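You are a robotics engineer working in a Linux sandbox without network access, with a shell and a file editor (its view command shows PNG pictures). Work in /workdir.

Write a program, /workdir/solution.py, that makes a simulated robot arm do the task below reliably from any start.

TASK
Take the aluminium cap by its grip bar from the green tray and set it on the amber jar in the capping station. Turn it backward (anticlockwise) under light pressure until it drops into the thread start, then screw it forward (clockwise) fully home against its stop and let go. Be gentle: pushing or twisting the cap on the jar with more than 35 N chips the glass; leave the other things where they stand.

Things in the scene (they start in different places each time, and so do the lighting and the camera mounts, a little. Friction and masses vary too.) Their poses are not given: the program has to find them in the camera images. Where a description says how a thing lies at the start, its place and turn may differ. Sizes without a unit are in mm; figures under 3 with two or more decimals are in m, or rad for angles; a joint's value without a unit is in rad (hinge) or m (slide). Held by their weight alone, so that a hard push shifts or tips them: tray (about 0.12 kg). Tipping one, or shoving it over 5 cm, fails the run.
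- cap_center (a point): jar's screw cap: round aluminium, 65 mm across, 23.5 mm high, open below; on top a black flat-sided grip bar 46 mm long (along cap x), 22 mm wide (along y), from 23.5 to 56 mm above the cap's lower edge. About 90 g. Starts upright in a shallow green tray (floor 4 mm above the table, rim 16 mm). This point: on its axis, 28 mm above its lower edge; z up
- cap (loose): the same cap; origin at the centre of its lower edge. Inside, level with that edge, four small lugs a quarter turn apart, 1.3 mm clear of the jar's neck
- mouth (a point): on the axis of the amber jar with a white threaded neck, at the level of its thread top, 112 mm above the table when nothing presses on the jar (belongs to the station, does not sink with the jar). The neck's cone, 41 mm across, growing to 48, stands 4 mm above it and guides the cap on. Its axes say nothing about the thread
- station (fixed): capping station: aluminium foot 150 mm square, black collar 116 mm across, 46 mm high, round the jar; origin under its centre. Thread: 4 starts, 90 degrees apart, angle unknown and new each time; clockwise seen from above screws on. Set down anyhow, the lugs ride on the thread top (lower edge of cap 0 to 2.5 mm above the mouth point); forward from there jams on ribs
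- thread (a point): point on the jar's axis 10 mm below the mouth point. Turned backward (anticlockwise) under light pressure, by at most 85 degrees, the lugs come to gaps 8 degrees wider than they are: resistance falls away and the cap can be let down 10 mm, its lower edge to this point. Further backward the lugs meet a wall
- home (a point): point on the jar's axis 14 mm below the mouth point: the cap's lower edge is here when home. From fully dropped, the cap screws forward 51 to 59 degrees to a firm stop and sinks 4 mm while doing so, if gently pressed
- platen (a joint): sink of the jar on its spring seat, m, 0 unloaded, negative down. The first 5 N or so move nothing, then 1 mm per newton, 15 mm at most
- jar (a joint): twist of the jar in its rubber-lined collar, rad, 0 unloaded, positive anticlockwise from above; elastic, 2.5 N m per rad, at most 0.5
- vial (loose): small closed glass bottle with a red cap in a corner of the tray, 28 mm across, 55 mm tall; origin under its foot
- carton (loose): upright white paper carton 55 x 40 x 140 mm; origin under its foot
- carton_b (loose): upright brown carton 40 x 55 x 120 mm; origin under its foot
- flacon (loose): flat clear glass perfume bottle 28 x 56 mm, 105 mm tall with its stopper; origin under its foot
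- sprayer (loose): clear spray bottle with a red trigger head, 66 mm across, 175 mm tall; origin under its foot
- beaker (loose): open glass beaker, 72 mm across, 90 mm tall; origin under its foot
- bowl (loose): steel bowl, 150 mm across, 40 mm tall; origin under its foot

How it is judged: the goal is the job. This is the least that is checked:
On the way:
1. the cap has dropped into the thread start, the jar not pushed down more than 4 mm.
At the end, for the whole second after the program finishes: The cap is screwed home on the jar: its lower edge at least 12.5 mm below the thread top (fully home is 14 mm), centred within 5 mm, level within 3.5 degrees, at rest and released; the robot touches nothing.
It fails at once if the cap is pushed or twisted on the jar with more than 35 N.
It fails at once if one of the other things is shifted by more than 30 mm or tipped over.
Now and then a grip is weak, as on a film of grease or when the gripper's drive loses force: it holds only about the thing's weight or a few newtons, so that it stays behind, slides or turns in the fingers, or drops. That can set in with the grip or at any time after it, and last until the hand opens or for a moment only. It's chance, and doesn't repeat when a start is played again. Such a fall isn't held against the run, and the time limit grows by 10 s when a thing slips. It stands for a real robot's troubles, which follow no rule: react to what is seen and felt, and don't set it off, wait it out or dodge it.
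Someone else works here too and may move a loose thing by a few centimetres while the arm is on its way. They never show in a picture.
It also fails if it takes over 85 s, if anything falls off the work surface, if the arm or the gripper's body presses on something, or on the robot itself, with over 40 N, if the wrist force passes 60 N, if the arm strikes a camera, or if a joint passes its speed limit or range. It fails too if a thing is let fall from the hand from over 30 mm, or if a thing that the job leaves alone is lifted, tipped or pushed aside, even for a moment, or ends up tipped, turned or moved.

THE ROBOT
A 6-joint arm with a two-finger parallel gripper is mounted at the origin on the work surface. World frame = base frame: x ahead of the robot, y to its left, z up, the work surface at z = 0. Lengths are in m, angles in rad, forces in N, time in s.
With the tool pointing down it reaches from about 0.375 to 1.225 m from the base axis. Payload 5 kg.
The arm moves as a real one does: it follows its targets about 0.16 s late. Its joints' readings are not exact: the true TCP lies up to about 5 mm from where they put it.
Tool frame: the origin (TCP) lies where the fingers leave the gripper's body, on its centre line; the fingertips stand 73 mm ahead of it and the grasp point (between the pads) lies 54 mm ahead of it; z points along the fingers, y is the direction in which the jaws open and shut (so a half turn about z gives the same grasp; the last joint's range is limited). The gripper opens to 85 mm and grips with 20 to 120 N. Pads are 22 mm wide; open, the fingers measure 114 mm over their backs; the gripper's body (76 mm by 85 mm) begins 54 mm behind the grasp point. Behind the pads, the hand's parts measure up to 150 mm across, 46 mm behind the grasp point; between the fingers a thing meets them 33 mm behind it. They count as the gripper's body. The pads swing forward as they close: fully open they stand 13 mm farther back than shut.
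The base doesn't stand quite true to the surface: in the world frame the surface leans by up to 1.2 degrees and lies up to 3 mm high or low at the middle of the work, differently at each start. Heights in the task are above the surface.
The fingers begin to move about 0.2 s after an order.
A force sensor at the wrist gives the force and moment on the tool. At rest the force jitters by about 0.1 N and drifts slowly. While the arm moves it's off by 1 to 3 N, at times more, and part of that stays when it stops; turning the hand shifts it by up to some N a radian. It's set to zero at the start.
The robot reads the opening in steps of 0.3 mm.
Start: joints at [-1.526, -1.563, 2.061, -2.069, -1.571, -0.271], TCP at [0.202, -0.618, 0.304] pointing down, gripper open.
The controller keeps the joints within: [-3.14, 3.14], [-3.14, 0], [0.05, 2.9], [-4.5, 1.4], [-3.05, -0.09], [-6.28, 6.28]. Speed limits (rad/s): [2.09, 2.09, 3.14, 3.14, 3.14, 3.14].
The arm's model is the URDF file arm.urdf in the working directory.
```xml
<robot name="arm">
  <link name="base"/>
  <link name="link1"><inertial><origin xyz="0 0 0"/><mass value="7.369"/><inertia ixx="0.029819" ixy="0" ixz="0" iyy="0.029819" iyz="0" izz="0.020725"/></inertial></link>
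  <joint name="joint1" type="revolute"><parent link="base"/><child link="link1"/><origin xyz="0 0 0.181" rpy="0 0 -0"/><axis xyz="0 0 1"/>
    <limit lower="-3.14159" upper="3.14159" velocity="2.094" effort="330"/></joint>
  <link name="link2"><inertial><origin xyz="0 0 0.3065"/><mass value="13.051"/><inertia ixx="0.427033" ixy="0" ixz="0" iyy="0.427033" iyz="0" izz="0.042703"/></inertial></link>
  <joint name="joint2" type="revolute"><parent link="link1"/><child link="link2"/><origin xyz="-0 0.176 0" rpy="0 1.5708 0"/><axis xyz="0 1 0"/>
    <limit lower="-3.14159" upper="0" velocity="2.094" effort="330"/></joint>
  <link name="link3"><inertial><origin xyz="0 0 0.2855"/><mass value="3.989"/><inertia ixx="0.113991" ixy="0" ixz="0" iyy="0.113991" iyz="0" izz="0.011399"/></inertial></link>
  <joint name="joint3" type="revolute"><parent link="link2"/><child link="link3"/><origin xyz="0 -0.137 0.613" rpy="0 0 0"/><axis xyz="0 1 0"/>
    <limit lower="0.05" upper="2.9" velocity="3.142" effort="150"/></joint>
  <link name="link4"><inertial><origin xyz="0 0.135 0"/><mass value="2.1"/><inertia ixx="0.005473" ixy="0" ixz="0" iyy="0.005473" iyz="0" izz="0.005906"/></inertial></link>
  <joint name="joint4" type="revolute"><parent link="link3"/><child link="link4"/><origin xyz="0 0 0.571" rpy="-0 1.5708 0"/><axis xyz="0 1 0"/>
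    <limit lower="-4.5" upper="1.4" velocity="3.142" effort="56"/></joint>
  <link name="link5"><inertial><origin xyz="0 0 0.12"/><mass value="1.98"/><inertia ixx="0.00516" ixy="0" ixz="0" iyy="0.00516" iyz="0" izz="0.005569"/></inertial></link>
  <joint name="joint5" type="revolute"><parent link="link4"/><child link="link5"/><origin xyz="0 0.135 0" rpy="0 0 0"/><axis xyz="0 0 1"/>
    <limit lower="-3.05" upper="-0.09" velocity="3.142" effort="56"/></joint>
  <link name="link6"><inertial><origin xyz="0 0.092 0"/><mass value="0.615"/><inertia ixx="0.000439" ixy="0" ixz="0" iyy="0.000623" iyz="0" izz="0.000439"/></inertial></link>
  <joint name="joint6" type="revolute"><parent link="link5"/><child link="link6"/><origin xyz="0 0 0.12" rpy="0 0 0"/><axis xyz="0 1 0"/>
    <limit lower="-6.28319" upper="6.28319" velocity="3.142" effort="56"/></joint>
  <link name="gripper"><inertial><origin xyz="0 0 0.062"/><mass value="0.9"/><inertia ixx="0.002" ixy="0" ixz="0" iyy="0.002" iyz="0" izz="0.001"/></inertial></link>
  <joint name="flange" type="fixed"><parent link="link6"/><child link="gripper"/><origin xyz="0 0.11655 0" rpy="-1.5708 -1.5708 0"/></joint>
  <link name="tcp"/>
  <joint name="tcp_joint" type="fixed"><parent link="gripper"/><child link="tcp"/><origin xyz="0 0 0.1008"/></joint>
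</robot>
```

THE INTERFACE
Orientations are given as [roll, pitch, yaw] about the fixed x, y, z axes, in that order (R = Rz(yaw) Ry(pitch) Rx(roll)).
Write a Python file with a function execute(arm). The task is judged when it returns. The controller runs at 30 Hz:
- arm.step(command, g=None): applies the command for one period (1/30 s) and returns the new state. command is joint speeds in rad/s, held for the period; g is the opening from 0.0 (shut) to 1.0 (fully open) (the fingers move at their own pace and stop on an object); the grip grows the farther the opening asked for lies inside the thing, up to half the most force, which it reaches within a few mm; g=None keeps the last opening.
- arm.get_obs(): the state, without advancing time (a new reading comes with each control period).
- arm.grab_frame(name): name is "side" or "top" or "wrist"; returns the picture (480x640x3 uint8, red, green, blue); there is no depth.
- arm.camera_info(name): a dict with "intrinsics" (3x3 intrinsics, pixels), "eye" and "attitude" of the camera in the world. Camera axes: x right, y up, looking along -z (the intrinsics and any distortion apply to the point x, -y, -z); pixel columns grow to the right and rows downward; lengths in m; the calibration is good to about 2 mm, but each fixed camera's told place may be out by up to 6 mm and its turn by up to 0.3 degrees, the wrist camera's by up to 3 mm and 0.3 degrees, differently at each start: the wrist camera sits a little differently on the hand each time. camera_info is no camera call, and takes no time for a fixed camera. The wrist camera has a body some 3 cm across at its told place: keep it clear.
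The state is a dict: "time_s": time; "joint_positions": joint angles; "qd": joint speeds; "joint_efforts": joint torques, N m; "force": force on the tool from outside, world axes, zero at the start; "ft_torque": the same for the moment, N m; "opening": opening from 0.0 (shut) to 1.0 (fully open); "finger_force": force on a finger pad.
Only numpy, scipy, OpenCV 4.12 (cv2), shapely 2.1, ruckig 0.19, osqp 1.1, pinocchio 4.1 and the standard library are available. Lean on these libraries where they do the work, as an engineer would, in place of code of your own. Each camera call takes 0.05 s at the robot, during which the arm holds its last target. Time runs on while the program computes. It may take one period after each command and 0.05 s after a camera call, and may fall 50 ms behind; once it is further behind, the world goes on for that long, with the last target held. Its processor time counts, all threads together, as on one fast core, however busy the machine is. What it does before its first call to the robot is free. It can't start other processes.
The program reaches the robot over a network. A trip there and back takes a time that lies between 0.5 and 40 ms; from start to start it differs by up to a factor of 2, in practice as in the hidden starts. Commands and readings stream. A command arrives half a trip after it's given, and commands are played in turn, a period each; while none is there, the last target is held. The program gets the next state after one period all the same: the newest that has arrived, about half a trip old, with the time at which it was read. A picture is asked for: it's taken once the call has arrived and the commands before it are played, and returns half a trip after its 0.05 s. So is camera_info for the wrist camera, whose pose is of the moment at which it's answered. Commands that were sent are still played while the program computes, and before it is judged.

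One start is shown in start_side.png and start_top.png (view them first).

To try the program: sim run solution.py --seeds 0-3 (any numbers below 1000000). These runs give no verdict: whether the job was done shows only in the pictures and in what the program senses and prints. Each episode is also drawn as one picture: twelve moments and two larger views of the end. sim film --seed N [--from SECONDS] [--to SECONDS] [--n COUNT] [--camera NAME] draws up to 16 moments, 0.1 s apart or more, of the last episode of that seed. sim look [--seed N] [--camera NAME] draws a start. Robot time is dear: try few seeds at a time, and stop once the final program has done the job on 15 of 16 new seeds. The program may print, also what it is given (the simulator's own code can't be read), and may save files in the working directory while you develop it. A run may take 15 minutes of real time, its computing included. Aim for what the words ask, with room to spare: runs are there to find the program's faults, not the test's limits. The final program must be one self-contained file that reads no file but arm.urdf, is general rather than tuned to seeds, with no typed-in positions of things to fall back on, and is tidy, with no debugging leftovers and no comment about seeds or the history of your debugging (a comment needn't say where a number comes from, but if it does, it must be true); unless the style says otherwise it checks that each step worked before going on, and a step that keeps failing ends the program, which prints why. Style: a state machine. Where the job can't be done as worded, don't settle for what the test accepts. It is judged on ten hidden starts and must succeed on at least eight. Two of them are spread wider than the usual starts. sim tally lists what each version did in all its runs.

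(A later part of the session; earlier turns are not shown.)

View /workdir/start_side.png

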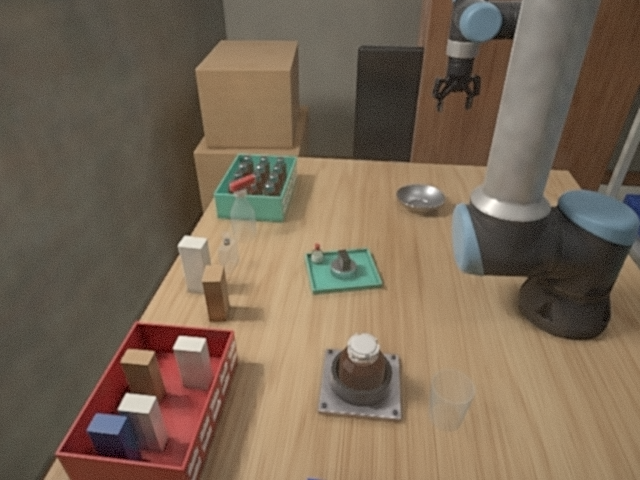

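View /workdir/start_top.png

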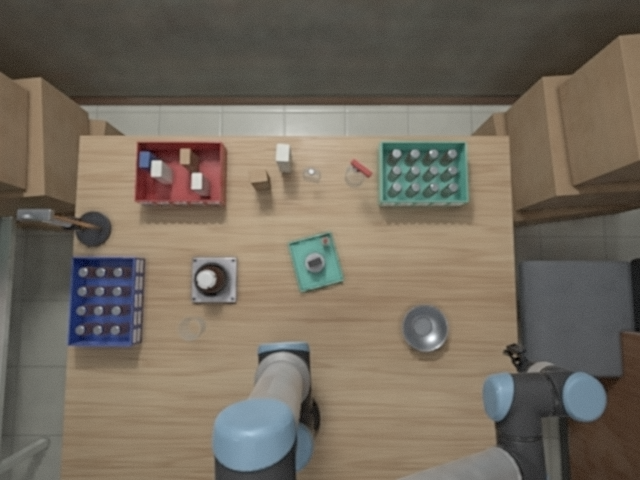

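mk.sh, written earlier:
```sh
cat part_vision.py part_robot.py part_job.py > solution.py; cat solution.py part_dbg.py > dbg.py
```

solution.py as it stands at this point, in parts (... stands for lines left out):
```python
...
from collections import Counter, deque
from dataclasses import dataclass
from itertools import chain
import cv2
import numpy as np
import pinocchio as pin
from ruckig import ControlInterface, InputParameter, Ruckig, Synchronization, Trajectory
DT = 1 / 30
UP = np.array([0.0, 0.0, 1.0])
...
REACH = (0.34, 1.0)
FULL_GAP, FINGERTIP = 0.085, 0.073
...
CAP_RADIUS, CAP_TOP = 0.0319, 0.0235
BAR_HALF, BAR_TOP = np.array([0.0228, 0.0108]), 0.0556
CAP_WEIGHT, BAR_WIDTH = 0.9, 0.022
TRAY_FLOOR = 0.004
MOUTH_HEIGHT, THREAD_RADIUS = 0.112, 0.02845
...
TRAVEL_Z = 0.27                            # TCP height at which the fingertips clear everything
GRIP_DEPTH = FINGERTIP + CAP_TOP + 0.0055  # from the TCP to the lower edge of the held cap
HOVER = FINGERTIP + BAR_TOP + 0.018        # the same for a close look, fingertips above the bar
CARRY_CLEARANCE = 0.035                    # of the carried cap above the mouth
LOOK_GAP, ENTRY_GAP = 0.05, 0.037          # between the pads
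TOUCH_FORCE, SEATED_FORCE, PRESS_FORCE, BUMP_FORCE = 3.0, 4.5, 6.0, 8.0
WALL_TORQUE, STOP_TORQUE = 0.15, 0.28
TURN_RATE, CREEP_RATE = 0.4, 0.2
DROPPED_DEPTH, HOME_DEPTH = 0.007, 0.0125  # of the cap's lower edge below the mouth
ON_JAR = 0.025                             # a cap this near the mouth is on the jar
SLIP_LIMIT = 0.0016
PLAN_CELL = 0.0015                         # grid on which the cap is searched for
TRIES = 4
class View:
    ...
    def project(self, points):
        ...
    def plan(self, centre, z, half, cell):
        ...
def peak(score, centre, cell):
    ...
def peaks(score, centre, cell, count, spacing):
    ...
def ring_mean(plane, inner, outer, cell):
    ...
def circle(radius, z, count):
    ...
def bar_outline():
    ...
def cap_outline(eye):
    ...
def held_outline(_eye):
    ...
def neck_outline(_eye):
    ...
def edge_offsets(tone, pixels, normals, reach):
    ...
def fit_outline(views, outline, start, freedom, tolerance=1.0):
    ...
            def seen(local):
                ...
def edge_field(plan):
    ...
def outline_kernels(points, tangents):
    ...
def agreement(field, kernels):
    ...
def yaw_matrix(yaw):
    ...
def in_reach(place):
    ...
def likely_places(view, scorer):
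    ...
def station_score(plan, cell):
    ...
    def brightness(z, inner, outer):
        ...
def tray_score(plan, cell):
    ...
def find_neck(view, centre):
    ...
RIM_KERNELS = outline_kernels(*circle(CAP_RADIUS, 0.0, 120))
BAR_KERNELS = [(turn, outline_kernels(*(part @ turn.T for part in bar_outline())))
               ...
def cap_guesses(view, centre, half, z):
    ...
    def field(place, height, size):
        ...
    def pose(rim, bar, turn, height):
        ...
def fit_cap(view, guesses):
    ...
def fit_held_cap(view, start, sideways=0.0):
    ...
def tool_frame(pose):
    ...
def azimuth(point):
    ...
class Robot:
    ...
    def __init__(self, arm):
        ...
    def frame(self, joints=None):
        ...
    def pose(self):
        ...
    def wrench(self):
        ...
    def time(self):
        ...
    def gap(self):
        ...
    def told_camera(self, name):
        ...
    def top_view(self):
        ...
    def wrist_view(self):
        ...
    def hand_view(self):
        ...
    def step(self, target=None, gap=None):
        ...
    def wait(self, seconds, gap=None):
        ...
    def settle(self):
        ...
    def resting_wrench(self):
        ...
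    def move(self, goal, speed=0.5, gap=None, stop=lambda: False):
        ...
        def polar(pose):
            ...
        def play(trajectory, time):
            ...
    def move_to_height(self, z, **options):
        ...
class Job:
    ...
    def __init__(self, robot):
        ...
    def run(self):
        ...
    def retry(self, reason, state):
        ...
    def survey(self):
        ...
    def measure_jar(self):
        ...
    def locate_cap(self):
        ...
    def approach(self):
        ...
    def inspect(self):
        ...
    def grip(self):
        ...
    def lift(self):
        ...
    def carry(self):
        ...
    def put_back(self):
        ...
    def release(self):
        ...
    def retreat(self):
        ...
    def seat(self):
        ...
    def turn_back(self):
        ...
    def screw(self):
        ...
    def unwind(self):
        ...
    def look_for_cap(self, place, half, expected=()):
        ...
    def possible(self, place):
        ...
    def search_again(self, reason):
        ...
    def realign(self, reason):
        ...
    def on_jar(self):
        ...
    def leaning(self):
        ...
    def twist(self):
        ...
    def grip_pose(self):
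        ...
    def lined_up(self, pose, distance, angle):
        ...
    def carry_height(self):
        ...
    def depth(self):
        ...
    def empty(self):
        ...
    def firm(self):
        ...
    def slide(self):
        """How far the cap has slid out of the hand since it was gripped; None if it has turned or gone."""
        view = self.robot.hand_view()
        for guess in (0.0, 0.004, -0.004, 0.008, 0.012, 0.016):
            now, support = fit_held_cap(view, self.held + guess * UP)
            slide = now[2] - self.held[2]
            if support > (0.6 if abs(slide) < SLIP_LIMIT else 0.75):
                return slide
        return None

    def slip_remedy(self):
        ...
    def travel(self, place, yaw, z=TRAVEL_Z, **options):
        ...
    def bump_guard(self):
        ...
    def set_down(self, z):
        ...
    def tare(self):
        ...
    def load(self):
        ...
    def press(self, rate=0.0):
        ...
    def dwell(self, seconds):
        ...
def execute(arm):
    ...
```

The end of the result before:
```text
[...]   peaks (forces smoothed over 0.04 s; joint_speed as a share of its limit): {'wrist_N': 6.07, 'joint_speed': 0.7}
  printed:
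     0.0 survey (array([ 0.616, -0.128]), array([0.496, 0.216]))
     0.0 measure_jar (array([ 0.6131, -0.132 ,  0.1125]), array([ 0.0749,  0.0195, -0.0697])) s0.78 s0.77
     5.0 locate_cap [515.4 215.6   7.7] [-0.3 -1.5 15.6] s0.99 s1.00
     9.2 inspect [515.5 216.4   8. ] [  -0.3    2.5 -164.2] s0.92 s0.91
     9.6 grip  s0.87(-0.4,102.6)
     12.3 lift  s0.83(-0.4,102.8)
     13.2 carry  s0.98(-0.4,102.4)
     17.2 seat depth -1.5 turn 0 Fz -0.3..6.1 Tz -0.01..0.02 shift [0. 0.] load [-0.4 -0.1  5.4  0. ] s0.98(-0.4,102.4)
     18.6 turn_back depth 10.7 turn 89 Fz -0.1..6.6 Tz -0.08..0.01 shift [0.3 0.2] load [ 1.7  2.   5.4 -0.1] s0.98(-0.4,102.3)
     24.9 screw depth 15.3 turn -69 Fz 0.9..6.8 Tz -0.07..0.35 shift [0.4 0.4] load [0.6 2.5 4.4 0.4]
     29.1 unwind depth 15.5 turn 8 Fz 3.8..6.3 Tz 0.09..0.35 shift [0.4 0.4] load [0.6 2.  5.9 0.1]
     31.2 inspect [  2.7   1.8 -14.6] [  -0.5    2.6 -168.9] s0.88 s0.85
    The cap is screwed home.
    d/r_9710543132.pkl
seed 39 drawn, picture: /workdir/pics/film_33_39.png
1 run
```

```bash
cd /workdir; sed -i 's/support > (0.6 if abs(slide)/support > (0.48 if abs(slide)/' part_job.py; sh mk.sh; python -m pyflakes solution.py 2>&1 | head; awk 'length>110' solution.py; cat solution.py | head -330
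```

```bash
cd /workdir; tail -n +331 solution.py
```

```text
"""Screw the aluminium cap onto the amber jar.

The top camera finds the station and the tray. The wrist camera measures the
jar's neck and the cap, and watches the cap in the hand. The wrist force sensor
guides seating, finding the thread start and screwing home.
Units: m, rad, N, s. Yaw is positive anticlockwise seen from above.
"""
from collections import Counter, deque
from dataclasses import dataclass
from itertools import chain

import cv2
import numpy as np
import pinocchio as pin
from ruckig import ControlInterface, InputParameter, Ruckig, Synchronization, Trajectory

DT = 1 / 30
UP = np.array([0.0, 0.0, 1.0])

# The robot.
REACH = (0.34, 1.0)
FULL_GAP, FINGERTIP = 0.085, 0.073

# The things, as their rounded edges show in pictures. The cap's heights are above its lower edge.
CAP_RADIUS, CAP_TOP = 0.0319, 0.0235
BAR_HALF, BAR_TOP = np.array([0.0228, 0.0108]), 0.0556
CAP_WEIGHT, BAR_WIDTH = 0.9, 0.022
TRAY_FLOOR = 0.004
MOUTH_HEIGHT, THREAD_RADIUS = 0.112, 0.02845

# The way of working.
TRAVEL_Z = 0.27                            # TCP height at which the fingertips clear everything
GRIP_DEPTH = FINGERTIP + CAP_TOP + 0.0055  # from the TCP to the lower edge of the held cap
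HOVER = FINGERTIP + BAR_TOP + 0.018        # the same for a close look, fingertips above the bar
CARRY_CLEARANCE = 0.035                    # of the carried cap above the mouth
LOOK_GAP, ENTRY_GAP = 0.05, 0.037          # between the pads
TOUCH_FORCE, SEATED_FORCE, PRESS_FORCE, BUMP_FORCE = 3.0, 4.5, 6.0, 8.0
WALL_TORQUE, STOP_TORQUE = 0.15, 0.28
TURN_RATE, CREEP_RATE = 0.4, 0.2
DROPPED_DEPTH, HOME_DEPTH = 0.007, 0.0125  # of the cap's lower edge below the mouth
ON_JAR = 0.025                             # a cap this near the mouth is on the jar
SLIP_LIMIT = 0.0016
PLAN_CELL = 0.0015                         # grid on which the cap is searched for
TRIES = 4


# ---------------------------------------------------------------- vision

@dataclass
class View:
    """A picture with its camera: pose has x right, y down, z along the line of sight."""
    image: np.ndarray
    intrinsics: np.ndarray
    pose: pin.SE3

    def project(self, points):
        pixels = (points - self.pose.translation) @ self.pose.rotation @ self.intrinsics.T
        return pixels[:, :2] / pixels[:, 2:]

    def plan(self, centre, z, half, cell):
        """The picture laid onto a level square about centre: columns along x, rows along y."""
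        n = round(half / cell)
        corner = np.r_[np.asarray(centre) - n * cell, z] - self.pose.translation
        grid = np.column_stack([[cell, 0, 0], [0, cell, 0], corner])
        return cv2.warpPerspective(
            self.image, self.intrinsics @ self.pose.rotation.T @ grid, (2 * n + 1, 2 * n + 1),
            flags=cv2.INTER_LINEAR | cv2.WARP_INVERSE_MAP, borderMode=cv2.BORDER_REPLICATE)


def peak(score, centre, cell):
    """Place and value of the highest score on a plan about centre."""
    _, value, _, place = cv2.minMaxLoc(score)
    return centre + (np.array(place) - len(score) // 2) * cell, value


def peaks(score, centre, cell, count, spacing):
    """The count highest peaks that lie at least spacing apart."""
    score = score.copy()
    for _ in range(count):
        yield peak(score, centre, cell)
        cv2.circle(score, cv2.minMaxLoc(score)[3], round(spacing / cell), -1.0, cv2.FILLED)


def ring_mean(plane, inner, outer, cell):
    n = int(outer / cell) + 1
    radius = np.hypot(*np.mgrid[-n:n + 1, -n:n + 1]) * cell
    kernel = ((radius >= inner) & (radius <= outer)).astype(np.float32)
    return cv2.filter2D(plane, -1, kernel / kernel.sum())


def circle(radius, z, count):
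    """Points and tangents of a level circle."""
    angle = np.linspace(0, 2 * np.pi, count, endpoint=False)
    cos, sin = np.cos(angle), np.sin(angle)
    return np.c_[radius * cos, radius * sin, np.full(count, z)], np.c_[-sin, cos, 0 * cos]


def bar_outline():
    """Points and tangents of the edge of the grip bar's top face."""
    points, tangents = [], []
    for along, count in ((0, 20), (1, 12)):
        for side in (-1, 1):
            edge = np.full((count, 3), BAR_TOP)
            edge[:, along] = np.linspace(-0.85, 0.85, count) * BAR_HALF[along]
            edge[:, 1 - along] = side * BAR_HALF[1 - along]
            points.append(edge)
            tangents.append(np.tile(np.eye(3)[along], (count, 1)))
    return np.vstack(points), np.vstack(tangents)


def cap_outline(eye):
    """The bar's top edge and that part of the cap's rim which the bar doesn't hide from eye."""
    points, tangents = circle(CAP_RADIUS, CAP_TOP, 72)
    hidden = np.zeros(len(points), bool)
    for z in np.linspace(CAP_TOP, BAR_TOP, 12):
        sight = points + (eye - points) * (z - CAP_TOP) / (eye[2] - CAP_TOP)
        hidden |= (np.abs(sight[:, :2]) < BAR_HALF + 0.002).all(axis=1)
    bar_points, bar_tangents = bar_outline()
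    return np.vstack([bar_points, points[~hidden]]), np.vstack([bar_tangents, tangents[~hidden]])


def held_outline(_eye):
    """What the wrist camera sees of a held cap: the near rim, the bar's near foot and far top edge."""
    rim, rim_tangents = circle(CAP_RADIUS, CAP_TOP, 48)
    near = rim[:, 0] > 0.004
    end = BAR_HALF[0]
    bar = np.vstack([np.linspace([end, -0.008, CAP_TOP], [end, 0.008, CAP_TOP], 20),
                     np.linspace([-end, -0.003, BAR_TOP], [-end, 0.008, BAR_TOP], 20)])
    return np.vstack([rim[near], bar]), np.vstack([rim_tangents[near], np.tile([0, 1, 0], (len(bar), 1))])


def neck_outline(_eye):
    return circle(THREAD_RADIUS, 0.0, 120)


def edge_offsets(tone, pixels, normals, reach):
    """Distance along each normal to the best edge within reach, and that edge's contrast."""
    steps = np.arange(-reach - 1, reach + 1.01, 0.5)
    grid = (pixels[:, None] + steps[:, None] * normals[:, None]).astype(np.float32)
    profile = cv2.remap(tone, grid, None, cv2.INTER_LINEAR, borderMode=cv2.BORDER_REPLICATE)
    level = profile.mean(axis=(1, 2))[:, None] + 15
    contrast = np.linalg.norm(profile[:, 2:] - profile[:, :-2], axis=2) / level
    steps, rows = steps[1:-1], np.arange(len(pixels))
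    best = 1 + (contrast * np.exp(-0.5 * (steps / reach) ** 2))[:, 1:-1].argmax(axis=1)
    before, at, after = (contrast[rows, best + k] for k in (-1, 0, 1))
    fraction = np.clip(0.5 * (after - before) / np.maximum(2 * at - before - after, 1e-6), -1, 1)
    return steps[best] + 0.5 * fraction, at


def fit_outline(views, outline, start, freedom, tolerance=1.0):
    """Move a pose until the outline lies on the edges in the views.

    freedom is the expected error of start, along and about its own axes.
    Returns the pose and the share of the outline that has an edge within tolerance pixels.
    """
    tones = [cv2.GaussianBlur(view.image.astype(np.float32), (0, 0), 0.8) for view in views]
    freedom = np.maximum(freedom, 1e-7)
    pose = start
    for reach in (6, 6, 4, 3, 2, 2):
        slopes, offsets, contrasts = [], [], []
        for view, tone in zip(views, tones):
            points, tangents = outline(pose.actInv(view.pose.translation))

            def seen(local):
                return view.project(local @ pose.rotation.T + pose.translation)

            pixels = seen(points)
            normals = (seen(points + 1e-4 * tangents) - pixels)[:, ::-1] * [1, -1]
            normals /= np.linalg.norm(normals, axis=1, keepdims=True)
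            motions = [*np.eye(3), *(np.cross(axis, points) for axis in np.eye(3))]
            slopes.append(np.column_stack(
                [((seen(points + 1e-5 * m) - pixels) * normals).sum(axis=1) / 1e-5 for m in motions]))
            offset, contrast = edge_offsets(tone, pixels, normals, reach)
            offsets.append(offset)
            contrasts.append(contrast)
        slope, offset, contrast = np.vstack(slopes), np.hstack(offsets), np.hstack(contrasts)
        moved = pin.log6(start.actInv(pose)).vector
        step = np.zeros(6)
        for _ in range(4):
            weight = np.minimum(contrast / 0.2, 1) ** 2 / (1 + ((offset - slope @ step) / (0.3 * reach)) ** 2)
            step = np.linalg.solve(slope.T * weight @ slope + np.diag(freedom ** -2),
                                   slope.T * weight @ offset - moved / freedom ** 2)
        pose = pose * pin.exp6(step)
    return pose, np.mean((np.abs(offset - slope @ step) < tolerance) & (contrast > 0.08))


def edge_field(plan):
    """Edge direction as cosine and sine of the doubled angle, fading where the edge is faint."""
    tone = cv2.GaussianBlur(np.log(plan + np.float32(15)), (0, 0), 0.8)
    gx, gy = (cv2.Sobel(tone, -1, *order, scale=1 / 8) for order in ((1, 0), (0, 1)))
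    xx, yy, xy = (cv2.transform(product, np.ones((1, 3))) for product in (gx * gx, gy * gy, gx * gy))
    energy = xx + yy + 0.07 ** 2
    return (xx - yy) / energy, 2 * xy / energy


def outline_kernels(points, tangents):
    """The edge field that an outline would give on a plan of PLAN_CELL."""
    cells = np.round(points[:, :2] / PLAN_CELL).astype(int)
    n = np.abs(cells).max()
    doubled = 2 * np.arctan2(tangents[:, 0], -tangents[:, 1])
    kernels = np.zeros((2, 2 * n + 1, 2 * n + 1), np.float32)
    for kernel, weights in zip(kernels, (np.cos(doubled), np.sin(doubled))):
        np.add.at(kernel, (cells[:, 1] + n, cells[:, 0] + n), weights / len(points))
    return kernels


def agreement(field, kernels):
    """How well an outline agrees with an edge field, for every place of the outline."""
    return sum(cv2.filter2D(plane, -1, kernel, borderType=cv2.BORDER_CONSTANT)
               for plane, kernel in zip(field, kernels))


def yaw_matrix(yaw):
    return pin.rpy.rpyToMatrix(0.0, 0.0, yaw)


def in_reach(place):
    return REACH[0] < np.linalg.norm(place[:2]) < REACH[1]


def likely_places(view, scorer):
    """The places within reach, best first, where scorer's contrast stands out.

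    scorer gets a function that lays the picture onto a given height, and the cell size.
    """
    half, cell = 0.6, 0.004
    centre = np.array([half, 0.0])
    score = scorer(lambda z: view.plan(centre, z, half, cell), cell)
    found = [(place, value) for place, value in peaks(score, centre, cell, 5, 0.12) if in_reach(place)]
    return [place for place, value in found if value > max(0.25, 0.7 * found[0][1])]


def station_score(plan, cell):
    """A dark collar between a white neck and a bright foot."""
    def brightness(z, inner, outer):
        grey = cv2.cvtColor(plan(z), cv2.COLOR_RGB2GRAY)
        return ring_mean(np.log(grey + np.float32(10)), inner, outer, cell)

    bright = np.minimum(brightness(MOUTH_HEIGHT, 0, 0.018), brightness(0.01, 0.063, 0.073))
    return bright - brightness(0.046, 0.040, 0.055)


def tray_score(plan, cell):
    """A green patch of the tray's size with no green around it."""
    hsv = cv2.cvtColor(plan(TRAY_FLOOR), cv2.COLOR_RGB2HSV)
    green = cv2.inRange(hsv, (60, 50, 35), (100, 255, 255)) / np.float32(255)
    return ring_mean(green, 0, 0.08, cell) - ring_mean(green, 0.10, 0.13, cell)


def find_neck(view, centre):
    """The mouth point in a view from straight above: a white disc on amber."""
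    cell = 0.001
    blue = np.log(view.plan(centre, MOUTH_HEIGHT, 0.08, cell)[..., 2] + np.float32(10))
    score = ring_mean(blue, 0.015, THREAD_RADIUS, cell) - ring_mean(blue, THREAD_RADIUS, 0.034, cell)
    start = pin.SE3(np.eye(3), np.r_[peak(score, centre, cell)[0], MOUTH_HEIGHT])
    pose, support = fit_outline([view], neck_outline, start, [0.005, 0.005, 0.01, 0, 0, 0])
    return pose.translation if support > 0.5 else None


RIM_KERNELS = outline_kernels(*circle(CAP_RADIUS, 0.0, 120))
BAR_KERNELS = [(turn, outline_kernels(*(part @ turn.T for part in bar_outline())))
               for turn in map(yaw_matrix, np.radians(np.arange(0, 180, 6)))]


def cap_guesses(view, centre, half, z):
    """Rough poses of a cap standing near height z, best first, upright ones before leaning ones."""
    def field(place, height, size):
        return edge_field(view.plan(place, height, size, PLAN_CELL))

    def pose(rim, bar, turn, height):
        rotation = pin.Quaternion.FromTwoVectors(UP, np.r_[bar - rim, BAR_TOP - CAP_TOP]).matrix() @ turn
        return pin.SE3(rotation, np.r_[rim, height + CAP_TOP] - CAP_TOP * rotation[:, 2])

    rims = []
    for height in z + np.array([-0.007, 0.0, 0.007]):
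        score = agreement(field(centre, height + CAP_TOP, half + CAP_RADIUS), RIM_KERNELS)
        rims += [(value, rim, height) for rim, value in peaks(score, centre, PLAN_CELL, 3, spacing=0.012)]
    upright, leaning = [], []
    middle = np.s_[18:-18, 18:-18]
    for rim_value, rim, height in sorted(rims, key=lambda found: -found[0])[:6]:
        rim_score = agreement(field(rim, height + CAP_TOP, 0.042), RIM_KERNELS)[middle]
        bar_field = field(rim, height + BAR_TOP, 0.042)
        bars = [(agreement(bar_field, kernels)[middle], turn) for turn, kernels in BAR_KERNELS]
        score, turn = max(bars, key=lambda bar: (bar[0] + rim_score).max())
        place, value = peak(score + rim_score, rim, PLAN_CELL)
        upright.append((value, pose(place, place, turn, height)))
        score, turn = max(bars, key=lambda bar: bar[0].max())
        place, value = peak(score, rim, PLAN_CELL)
        leaning.append((value + rim_value, pose(rim, place, turn, height)))
    for found in (upright, leaning):
        yield from (guess for _, guess in sorted(found, key=lambda f: -f[0])[:4])


def fit_cap(view, guesses):
    """Pose of the cap from the first guess that fits well, or else from the best that fits at all."""
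    best, best_support = None, 0.66
    for pose in guesses:
        for _ in range(2):
            pose, support = fit_outline([view], cap_outline, pose, [0.005, 0.005, 0.01, 0.05, 0.05, 0.1])
        if support > best_support:
            best, best_support = pose, support
        if support > 0.78:
            break
    return best


def fit_held_cap(view, start, sideways=0.0):
    """Centre of the held cap's lower edge, and the fit's support; all in the tool frame.

    The cap is taken to be upright, and free along the tool's axis and by sideways along the bar.
    """
    start = pin.SE3(np.diag([1.0, -1.0, -1.0]), start)
    pose, support = fit_outline([view], held_outline, start, [sideways, 0, 0.005, 0, 0, 0], tolerance=1.6)
    return pose.translation, support


# ---------------------------------------------------------------- robot

def tool_frame(pose):
    """The frame of the tool pointing down at pose = (x, y, z, yaw)."""
    return pin.SE3(pin.rpy.rpyToMatrix(np.pi, 0.0, pose[3]), np.array(pose[:3]))


def azimuth(point):
    return np.arctan2(point[1], point[0])


class Robot:
    """The arm, commanded by the pose (x, y, z, yaw) of its TCP with the tool pointing down."""
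```

```text
    def __init__(self, arm):
        self.model = pin.buildModelFromUrdf("arm.urdf")
        self.data = self.model.createData()
        self.tcp = self.model.getFrameId("tcp")
        self.arm = arm
        self.obs = arm.get_obs()
        self.joint_target = np.array(self.obs["joint_positions"])
        self.target = self.pose()
        self.intrinsics, camera = self.told_camera("wrist")
        self.mount = self.frame().actInv(camera)
        self.recent = deque(maxlen=8)

    def frame(self, joints=None):
        joints = self.obs["joint_positions"] if joints is None else joints
        pin.framesForwardKinematics(self.model, self.data, np.asarray(joints))
        return self.data.oMf[self.tcp].copy()

    def pose(self):
        joints = self.obs["joint_positions"]
        return np.r_[self.frame().translation, joints[0] - joints[5]]

    def wrench(self):
        """Force, and moment about the vertical."""
        return np.r_[self.obs["force"], self.obs["ft_torque"][2]]

    def time(self):
        return self.obs["time_s"]

    def gap(self):
        return self.obs["opening"] * FULL_GAP

    def told_camera(self, name):
        info = self.arm.camera_info(name)
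        rotation = pin.rpy.rpyToMatrix(np.array(info["attitude"])) * [1, -1, -1]
        return np.array(info["intrinsics"]), pin.SE3(rotation, np.array(info["eye"]))

    def top_view(self):
        return View(self.arm.grab_frame("top"), *self.told_camera("top"))

    def wrist_view(self):
        self.settle()
        return View(self.arm.grab_frame("wrist"), self.intrinsics, self.frame() * self.mount)

    def hand_view(self):
        """The wrist camera's view in the tool frame."""
        return View(self.wrist_view().image, self.intrinsics, self.mount)

    def step(self, target=None, gap=None):
        """Send one period's command towards target."""
        if target is not None:
            self.target = np.array(target, float)
        goal, joints = tool_frame(self.target), self.joint_target
        for _ in range(2):
            error = pin.log6(self.frame(joints).actInv(goal)).vector
            jacobian = pin.computeFrameJacobian(self.model, self.data, joints, self.tcp)
            joints = joints + np.linalg.solve(jacobian, error)
        limit = 0.85 * self.model.velocityLimit
        speeds = np.clip((joints - self.joint_target) / DT, -limit, limit)
        self.joint_target = self.joint_target + speeds * DT
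        self.obs = self.arm.step(speeds, None if gap is None else gap / FULL_GAP)
        self.recent.append(self.wrench())

    def wait(self, seconds, gap=None):
        for _ in range(round(seconds / DT)):
            self.step(gap=gap)

    def settle(self):
        """Wait until the arm has caught up with its target, or stands still against a load."""
        for _ in range(20):
            before = self.obs["joint_positions"]
            self.step()
            now = self.obs["joint_positions"]
            if np.abs(now - self.joint_target).max() < 1e-3 and np.abs(now - before).max() < 1e-4:
                return

    def resting_wrench(self):
        self.settle()
        self.wait(self.recent.maxlen * DT)
        return np.mean(self.recent, axis=0)

    def move(self, goal, speed=0.5, gap=None, stop=lambda: False):
        """Go to goal, swinging round the base. Brakes and returns False if stop() comes true."""
        def polar(pose):
            return [np.hypot(*pose[:2]), azimuth(pose), pose[2], pose[3] - azimuth(pose)]

        def play(trajectory, time):
            radius, angle, z, twist = trajectory.at_time(min(time, trajectory.duration))[0]
            self.step([radius * np.cos(angle), radius * np.sin(angle), z, angle + twist], gap)

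        request, trajectory = InputParameter(4), Trajectory(4)
        request.current_position, request.target_position = polar(self.target), polar(goal)
        request.synchronization = Synchronization.Phase
        request.max_velocity = [speed, 2 * speed, speed, 2.2]
        request.max_acceleration = [1.2, 2.0, 1.2, 5.0]
        request.max_jerk = [8.0, 12.0, 8.0, 30.0]
        Ruckig(4).calculate(request, trajectory)
        for time in np.arange(DT, trajectory.duration + DT, DT):
            play(trajectory, time)
            if stop():
                (request.current_position, request.current_velocity,
                 request.current_acceleration) = trajectory.at_time(time)
                request.control_interface = ControlInterface.Velocity
                Ruckig(4).calculate(request, trajectory)
                for braking in np.arange(DT, trajectory.duration + DT, DT):
                    play(trajectory, braking)
                return False
        return True

    def move_to_height(self, z, **options):
        return self.move([*self.target[:2], z, self.target[3]], **options)


# ---------------------------------------------------------------- the job

class Job:
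    """The state machine. Each state is a method that returns the next state, or None at the end."""

    def __init__(self, robot):
        self.robot = robot
        self.state = self.survey
        self.stations = []        # places where the station may be
        self.places = []          # places where the cap may be
        self.mouth = None
        self.cap = None           # the cap's pose as last seen standing
        self.rest = None          # hand pose of the first grip: a clear spot to put the cap back
        self.held = None          # where the cap's lower edge lay in the hand when gripped
        self.holding = False
        self.stop_felt = False
        self.mouth_in_doubt = False
        self.zero = None          # unloaded wrench, and the yaw at which it was read
        self.fixed_bias = None    # the part of the sideways force bias that doesn't turn with the hand
        self.axis_shift = np.zeros(2)  # felt correction of the jar's axis
        self.setbacks = Counter()
        self.failure = None

    def run(self):
        while self.state is not None and (self.failure is None or self.holding):
            self.state = self.state()
        print(f"Gave up: {self.failure}" if self.failure else "The cap is screwed home.")

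    def retry(self, reason, state):
        """Note a setback. After too many in one state the job ends, once the cap is put down."""
        name = self.state.__name__
        print(f"{self.robot.time():.1f} s, {name}: {reason}")
        self.setbacks[name] += 1
        if self.setbacks[name] >= TRIES:
            self.failure = f"{name} failed {TRIES} times: {reason}"
        return state

    # -- states: finding things

    def survey(self):
        view = self.robot.top_view()
        self.stations = likely_places(view, station_score)
        self.places = likely_places(view, tray_score)
        if not self.stations or not self.places:
            return self.retry("the top camera doesn't show both station and tray", self.survey)
        return self.measure_jar

    def measure_jar(self):
        """Look straight down on the neck at two opposite yaws.

        The wrist camera's mounting error moves the two results in opposite
        directions: their mean is the mouth and their difference gives the error.
        """
        robot, place = self.robot, self.stations[0]
        sightings, forces = [], []
        for yaw in azimuth(place) + np.array([-0.5, 0.5]) * np.pi:
            camera = tool_frame([0, 0, 0, yaw]).act(robot.mount.translation)
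            self.travel(place - camera[:2], yaw)
            neck = find_neck(robot.wrist_view(), place)
            if neck is None:
                self.stations.append(self.stations.pop(0))
                return self.retry("no jar neck in view", self.measure_jar)
            sightings.append(neck)
            forces.append(robot.wrench()[:2])
            place = neck[:2]
        error = (sightings[0] - sightings[1]) / 2
        if np.linalg.norm(error) > 0.008:
            return self.retry("the two views of the neck disagree", self.measure_jar)
        robot.mount.translation += robot.frame().rotation.T @ (error * [1, 1, 0])
        self.mouth, self.fixed_bias = np.mean(sightings, axis=0), np.mean(forces, axis=0)
        self.axis_shift, self.mouth_in_doubt = np.zeros(2), False
        return self.locate_cap

    def locate_cap(self):
        """Look over each likely place; every new round looks past the fingers from the other side."""
        twist = np.clip(self.twist(), 0.5 * np.pi, 1.5 * np.pi)
        if self.setbacks["locate_cap"]:
            twist = 1.5 * np.pi if twist < np.pi else 0.5 * np.pi
        for place in self.places:
            self.travel(place, azimuth(place) + twist)
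            self.cap = self.look_for_cap(place, 0.17)
            if self.cap is not None:
                return self.approach
        return self.retry("no upright cap within reach", self.locate_cap)

    def approach(self):
        goal = self.grip_pose()
        if not self.lined_up(goal, 0.012, 0.3):
            self.travel(goal[:2], goal[3])
        self.robot.move(goal + [0, 0, HOVER - GRIP_DEPTH, 0], speed=0.3)
        return self.inspect

    def inspect(self):
        """Look at the cap from close by: it may be home, ready to grip, or no longer there."""
        hand = self.robot.target
        below = pin.SE3(yaw_matrix(hand[3]), hand[:3] - HOVER * UP)
        self.cap = self.look_for_cap(hand[:2], 0.05, [below])
        if self.cap is None:
            return self.search_again("the cap isn't under the hand")
        if self.stop_felt:
            self.stop_felt = False
            depth = self.mouth[2] - self.cap.translation[2]
            if self.on_jar() and depth > HOME_DEPTH:
                return self.retreat
            return self.retry("the cap doesn't look home", self.approach)
        if not self.lined_up(self.grip_pose(), 0.005, 0.15):
            return self.retry("the cap has moved", self.approach)
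        return self.grip

    # -- states: handling the cap

    def grip(self):
        robot, goal = self.robot, self.grip_pose()
        if self.rest is None:
            self.rest = goal
        robot.move([*goal[:2], robot.target[2], goal[3]], gap=ENTRY_GAP)
        if not robot.move(goal, speed=0.06, stop=self.bump_guard()):
            return self.retry("the fingers bumped into something", self.release)
        self.tare()
        self.zero[0][2] -= CAP_WEIGHT
        for gap in np.linspace(BAR_WIDTH + 0.006, BAR_WIDTH - 0.006, 12):
            robot.step(gap=gap)
        robot.wait(0.4, gap=0.0)
        self.holding = True
        if not self.firm():
            return self.retry("no firm grip on the bar", self.release)
        if self.leaning():
            return self.retry("the cap leans", self.put_back)
        expected = GRIP_DEPTH * UP
        self.held, support = fit_held_cap(robot.hand_view(), expected, sideways=0.0005)
        if support < 0.55 or np.linalg.norm(self.held - expected) > 0.004:
            return self.retry("the cap sits badly in the hand", self.release)
        return self.seat if self.on_jar() else self.lift

    def lift(self):
        """Lift a little and see that the cap comes along."""
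        robot = self.robot
        robot.move_to_height(robot.target[2] + 0.015, speed=0.08)
        slide = self.slide()
        if slide is None or abs(slide) > SLIP_LIMIT or not self.firm():
            self.set_down(robot.target[2] - 0.015)
            return self.retry("the cap slips in the fingers", self.release)
        return self.carry

    def carry(self):
        """Bring the cap to just above the neck's cone."""
        robot = self.robot
        yaw = azimuth(self.mouth) + min(self.twist(), np.pi)
        if not self.travel(self.mouth[:2], yaw, self.carry_height(), speed=0.35, stop=self.empty):
            return self.search_again("the cap fell")
        slide = self.slide()
        if self.empty():
            return self.search_again("the cap fell")
        if slide is None:
            return self.retry("the cap has turned in the fingers", self.put_back)
        bumped = self.bump_guard()
        if not robot.move_to_height(self.mouth[2] + self.held[2] + slide + 0.009, speed=0.06,
                                    stop=lambda: bumped() or self.empty()):
            if self.empty():
                return self.search_again("the cap fell")
            return self.retry("the cap met the jar too early", self.put_back)
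        self.tare()
        return self.seat

    def put_back(self):
        """Stand the cap where it was first picked up, to grip it afresh."""
        if not self.travel(self.rest[:2], self.rest[3], self.carry_height(), speed=0.35, stop=self.empty):
            return self.search_again("the cap fell")
        self.robot.move_to_height(self.rest[2] + 0.03, speed=0.25)
        self.set_down(self.rest[2] + 0.001)
        return self.release

    def release(self):
        """Open and rise clear of the bar."""
        robot = self.robot
        robot.wait(0.5, gap=ENTRY_GAP)
        self.holding = False
        robot.move_to_height(robot.target[2] + HOVER - GRIP_DEPTH, speed=0.15)
        robot.wait(0.3, gap=LOOK_GAP)
        return self.measure_jar if self.mouth_in_doubt else self.inspect

    def retreat(self):
        self.robot.move_to_height(TRAVEL_Z + 0.03)
        self.robot.settle()
        return None

    # -- states: on the jar

    def seat(self):
        """Lower the cap until it presses lightly on the jar."""
        for _ in range(round(6 / DT)):
            if self.empty():
                return self.retry("the cap left the fingers", self.release)
            if self.press()[2] > SEATED_FORCE or self.depth() > 0.022:
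                break
        self.dwell(0.3)
        remedy = self.slip_remedy()
        if remedy:
            return self.retry("the cap slips in the fingers", remedy)
        if not -0.0045 < self.depth() < 0.02:
            return self.realign("the cap didn't go onto the neck")
        return self.screw if self.depth() > DROPPED_DEPTH else self.turn_back

    def turn_back(self):
        """Turn anticlockwise while the lugs ride on something; whenever they don't, sink instead."""
        robot = self.robot
        last_yaw, deadline = robot.target[3] + np.radians(105), robot.time() + 10
        rate = 0.0
        while robot.time() < deadline and robot.target[3] < last_yaw and self.firm():
            *_, force, torque = self.press(rate)
            dropped = self.depth() > DROPPED_DEPTH
            if dropped and force > SEATED_FORCE:
                break
            if torque < -WALL_TORQUE:
                rate, deadline = -CREEP_RATE / 2, min(deadline, robot.time() + 3)
            else:
                rate = TURN_RATE if force > TOUCH_FORCE and not dropped else 0.0
        self.dwell(0.3)
        remedy = self.slip_remedy()
        if remedy:
            return self.retry("the cap slips in the fingers", remedy)
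        if self.depth() < DROPPED_DEPTH:
            return self.realign("the cap didn't drop into the thread start")
        return self.screw

    def screw(self):
        """Turn clockwise, following the thread down, until the torque rises at the stop."""
        robot = self.robot
        first_yaw, first_depth = robot.target[3], self.depth()
        turned = torque = 0.0
        while torque < STOP_TORQUE:
            if not self.firm():
                return self.retry("the grip gives way", self.unwind)
            if turned > np.radians(90):
                return self.retry("no stop felt", self.unwind)
            rate = TURN_RATE if turned < np.radians(50) and torque < WALL_TORQUE else CREEP_RATE
            torque = self.press(-rate)[3]
            turned = first_yaw - robot.target[3]
        self.dwell(0.3)
        full_travel = turned > np.radians(48) and self.depth() - first_depth > 0.0025
        if not full_travel and self.depth() < HOME_DEPTH:
            return self.retry("the cap jams short of home", self.unwind)
        self.stop_felt = True
        return self.unwind

    def unwind(self):
        """Let the jar's elastic twist go, so that nothing springs back when the hand opens."""
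        for _ in range(round(2.5 / DT)):
            torque = self.load()[3]
            if abs(torque) < 0.1 or not self.firm():
                break
            self.press(np.sign(torque) * CREEP_RATE)
        return self.release

    # -- where things are

    def look_for_cap(self, place, half, expected=()):
        """The cap where expected, on the jar, or else at table level within half of place."""
        view, guesses = self.robot.wrist_view(), [expected]
        if np.linalg.norm(place - self.mouth[:2]) < half:
            guesses.append(cap_guesses(view, self.mouth[:2], 0.015, self.mouth[2] - DROPPED_DEPTH))
        guesses.append(cap_guesses(view, place, half, self.mouth[2] - MOUTH_HEIGHT + TRAY_FLOOR))
        cap = fit_cap(view, chain(*guesses))
        return cap if cap is not None and self.possible(cap.translation) else None

    def possible(self, place):
        """Whether a cap could stand there: on the jar, or within reach and clear of the collar."""
        if np.linalg.norm(place - self.mouth) < ON_JAR:
            return True
        return (np.linalg.norm((place - self.mouth)[:2]) > 0.075 and in_reach(place)
                and abs(place[2] - (self.mouth[2] - MOUTH_HEIGHT)) < 0.03)

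    def search_again(self, reason):
        self.holding = self.stop_felt = False
        here = self.robot.pose()[:2]
        first = here if self.rest is None else self.rest[:2]
        self.places = [(here + first) / 2, self.mouth[:2], first]
        return self.retry(reason, self.locate_cap)

    def realign(self, reason):
        """Off centre the cap would topple if let go: take it back, and measure the jar anew."""
        self.mouth_in_doubt, self.places = True, [self.rest[:2]]
        return self.retry(reason, self.put_back)

    def on_jar(self):
        return np.linalg.norm(self.cap.translation - self.mouth) < ON_JAR

    def leaning(self):
        """Whether the cap stands askew. One that has dropped over the neck can't."""
        over_neck = self.on_jar() and self.cap.translation[2] < self.mouth[2] - 0.005
        return self.cap.rotation[2, 2] < np.cos(np.radians(6)) and not over_neck

    def twist(self):
        """The hand's yaw from the outward direction; it sets the last joint's angle."""
        return self.robot.target[3] - azimuth(self.robot.target)

    def grip_pose(self):
        """Hand pose for gripping the bar.

        On the table the camera is kept on the base's side, away from the tall things;
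        on the jar the last joint is left room to turn both ways.
        """
        bar = self.cap.act((CAP_TOP + BAR_TOP) / 2 * UP)
        low, high = (-3.0, 3.7) if self.on_jar() else (1.4, 4.9)
        twists = azimuth(self.cap.rotation[:, 0]) - azimuth(bar) + np.pi * np.arange(-3, 4)
        twist = min(twists[(twists > low) & (twists < high)], key=lambda t: abs(t - self.twist()))
        lean = np.linalg.norm(self.cap.rotation[:2, 2]) * BAR_HALF[0] if self.leaning() else 0.0
        z = bar[2] - (CAP_TOP + BAR_TOP) / 2 + GRIP_DEPTH + lean
        return np.r_[bar[:2], z, azimuth(bar) + twist]

    def lined_up(self, pose, distance, angle):
        offset = pose - self.robot.target
        return np.linalg.norm(offset[:2]) < distance and abs(offset[3]) < angle

    def carry_height(self):
        return self.mouth[2] + GRIP_DEPTH + CARRY_CLEARANCE

    def depth(self):
        """How far the held cap's lower edge is below the mouth."""
        return self.mouth[2] - (self.robot.pose()[2] - self.held[2])

    # -- how the cap is held

    def empty(self):
        return self.robot.gap() < BAR_WIDTH / 2

    def firm(self):
        return abs(self.robot.gap() - BAR_WIDTH) < 0.003 and self.robot.obs["finger_force"] > 35

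    def slide(self):
        """How far the cap has slid out of the hand since it was gripped; None if it has turned or gone."""
        view = self.robot.hand_view()
        for guess in (0.0, 0.004, -0.004, 0.008, 0.012, 0.016):
            now, support = fit_held_cap(view, self.held + guess * UP)
            slide = now[2] - self.held[2]
            if support > (0.48 if abs(slide) < SLIP_LIMIT else 0.75):
                return slide
        return None

    def slip_remedy(self):
        """The state that cures a slip on the jar, or None if the grip has held."""
        slide = self.slide()
        if not self.firm():
            return self.release
        if slide is None:
            return self.put_back if self.depth() < DROPPED_DEPTH else self.unwind
        return self.unwind if abs(slide) > SLIP_LIMIT else None

    # -- moves

    def travel(self, place, yaw, z=TRAVEL_Z, **options):
        """Rise to z, then go across to place. Returns False if stopped on the way."""
        robot = self.robot
        options["gap"] = None if self.holding else LOOK_GAP
        risen = robot.target[2] > z - 0.002 or robot.move_to_height(z, **options)
        return risen and robot.move([*place, z, yaw], **options)

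    def bump_guard(self):
        free = self.robot.wrench()[:3]
        return lambda: np.linalg.norm(self.robot.wrench()[:3] - free) > BUMP_FORCE

    def set_down(self, z):
        """Lower the held cap slowly to hand height z, or until it lands."""
        robot = self.robot
        robot.settle()
        if not robot.move_to_height(z, speed=0.015, stop=self.bump_guard()):
            robot.step([*robot.target[:2], robot.pose()[2], robot.target[3]])

    def tare(self):
        self.zero = self.robot.resting_wrench(), self.robot.pose()[3]

    def load(self):
        """Force and twisting moment on the hand since the tare."""
        unloaded, yaw = self.zero
        turn = yaw_matrix(self.robot.pose()[3] - yaw)[:2, :2]
        sideways = self.fixed_bias + turn @ (unloaded[:2] - self.fixed_bias)
        return self.robot.wrench() - np.r_[sideways, unloaded[2:]]

    def press(self, rate=0.0):
        """One period of pressing lightly on the jar, yielding sideways, while turning at rate."""
        robot, load = self.robot, self.load()
        target = robot.target.copy()
        side = np.linalg.norm(load[:2])
        # Above the thread, a lug caught on a rib gives a side force that doesn't point to the axis.
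        caught = abs(load[3]) > WALL_TORQUE / 2 and self.depth() < 0.004
        if side > 2.5 and not caught:
            self.axis_shift += load[:2] / side * min(0.0005 * (side - 2.5), 0.003) * DT
        target[:2] += np.clip(self.mouth[:2] + self.axis_shift - target[:2], -0.003 * DT, 0.003 * DT)
        height = robot.pose()[2] + 0.0005 * (load[2] - PRESS_FORCE)
        target[2] += np.clip(height - target[2], -0.008 * DT, 0.02 * DT)
        target[3] += rate * DT
        robot.step(target)
        return self.load()

    def dwell(self, seconds):
        for _ in range(round(seconds / DT)):
            self.press()


def execute(arm):
    cv2.setNumThreads(1)
    Job(Robot(arm)).run()
```

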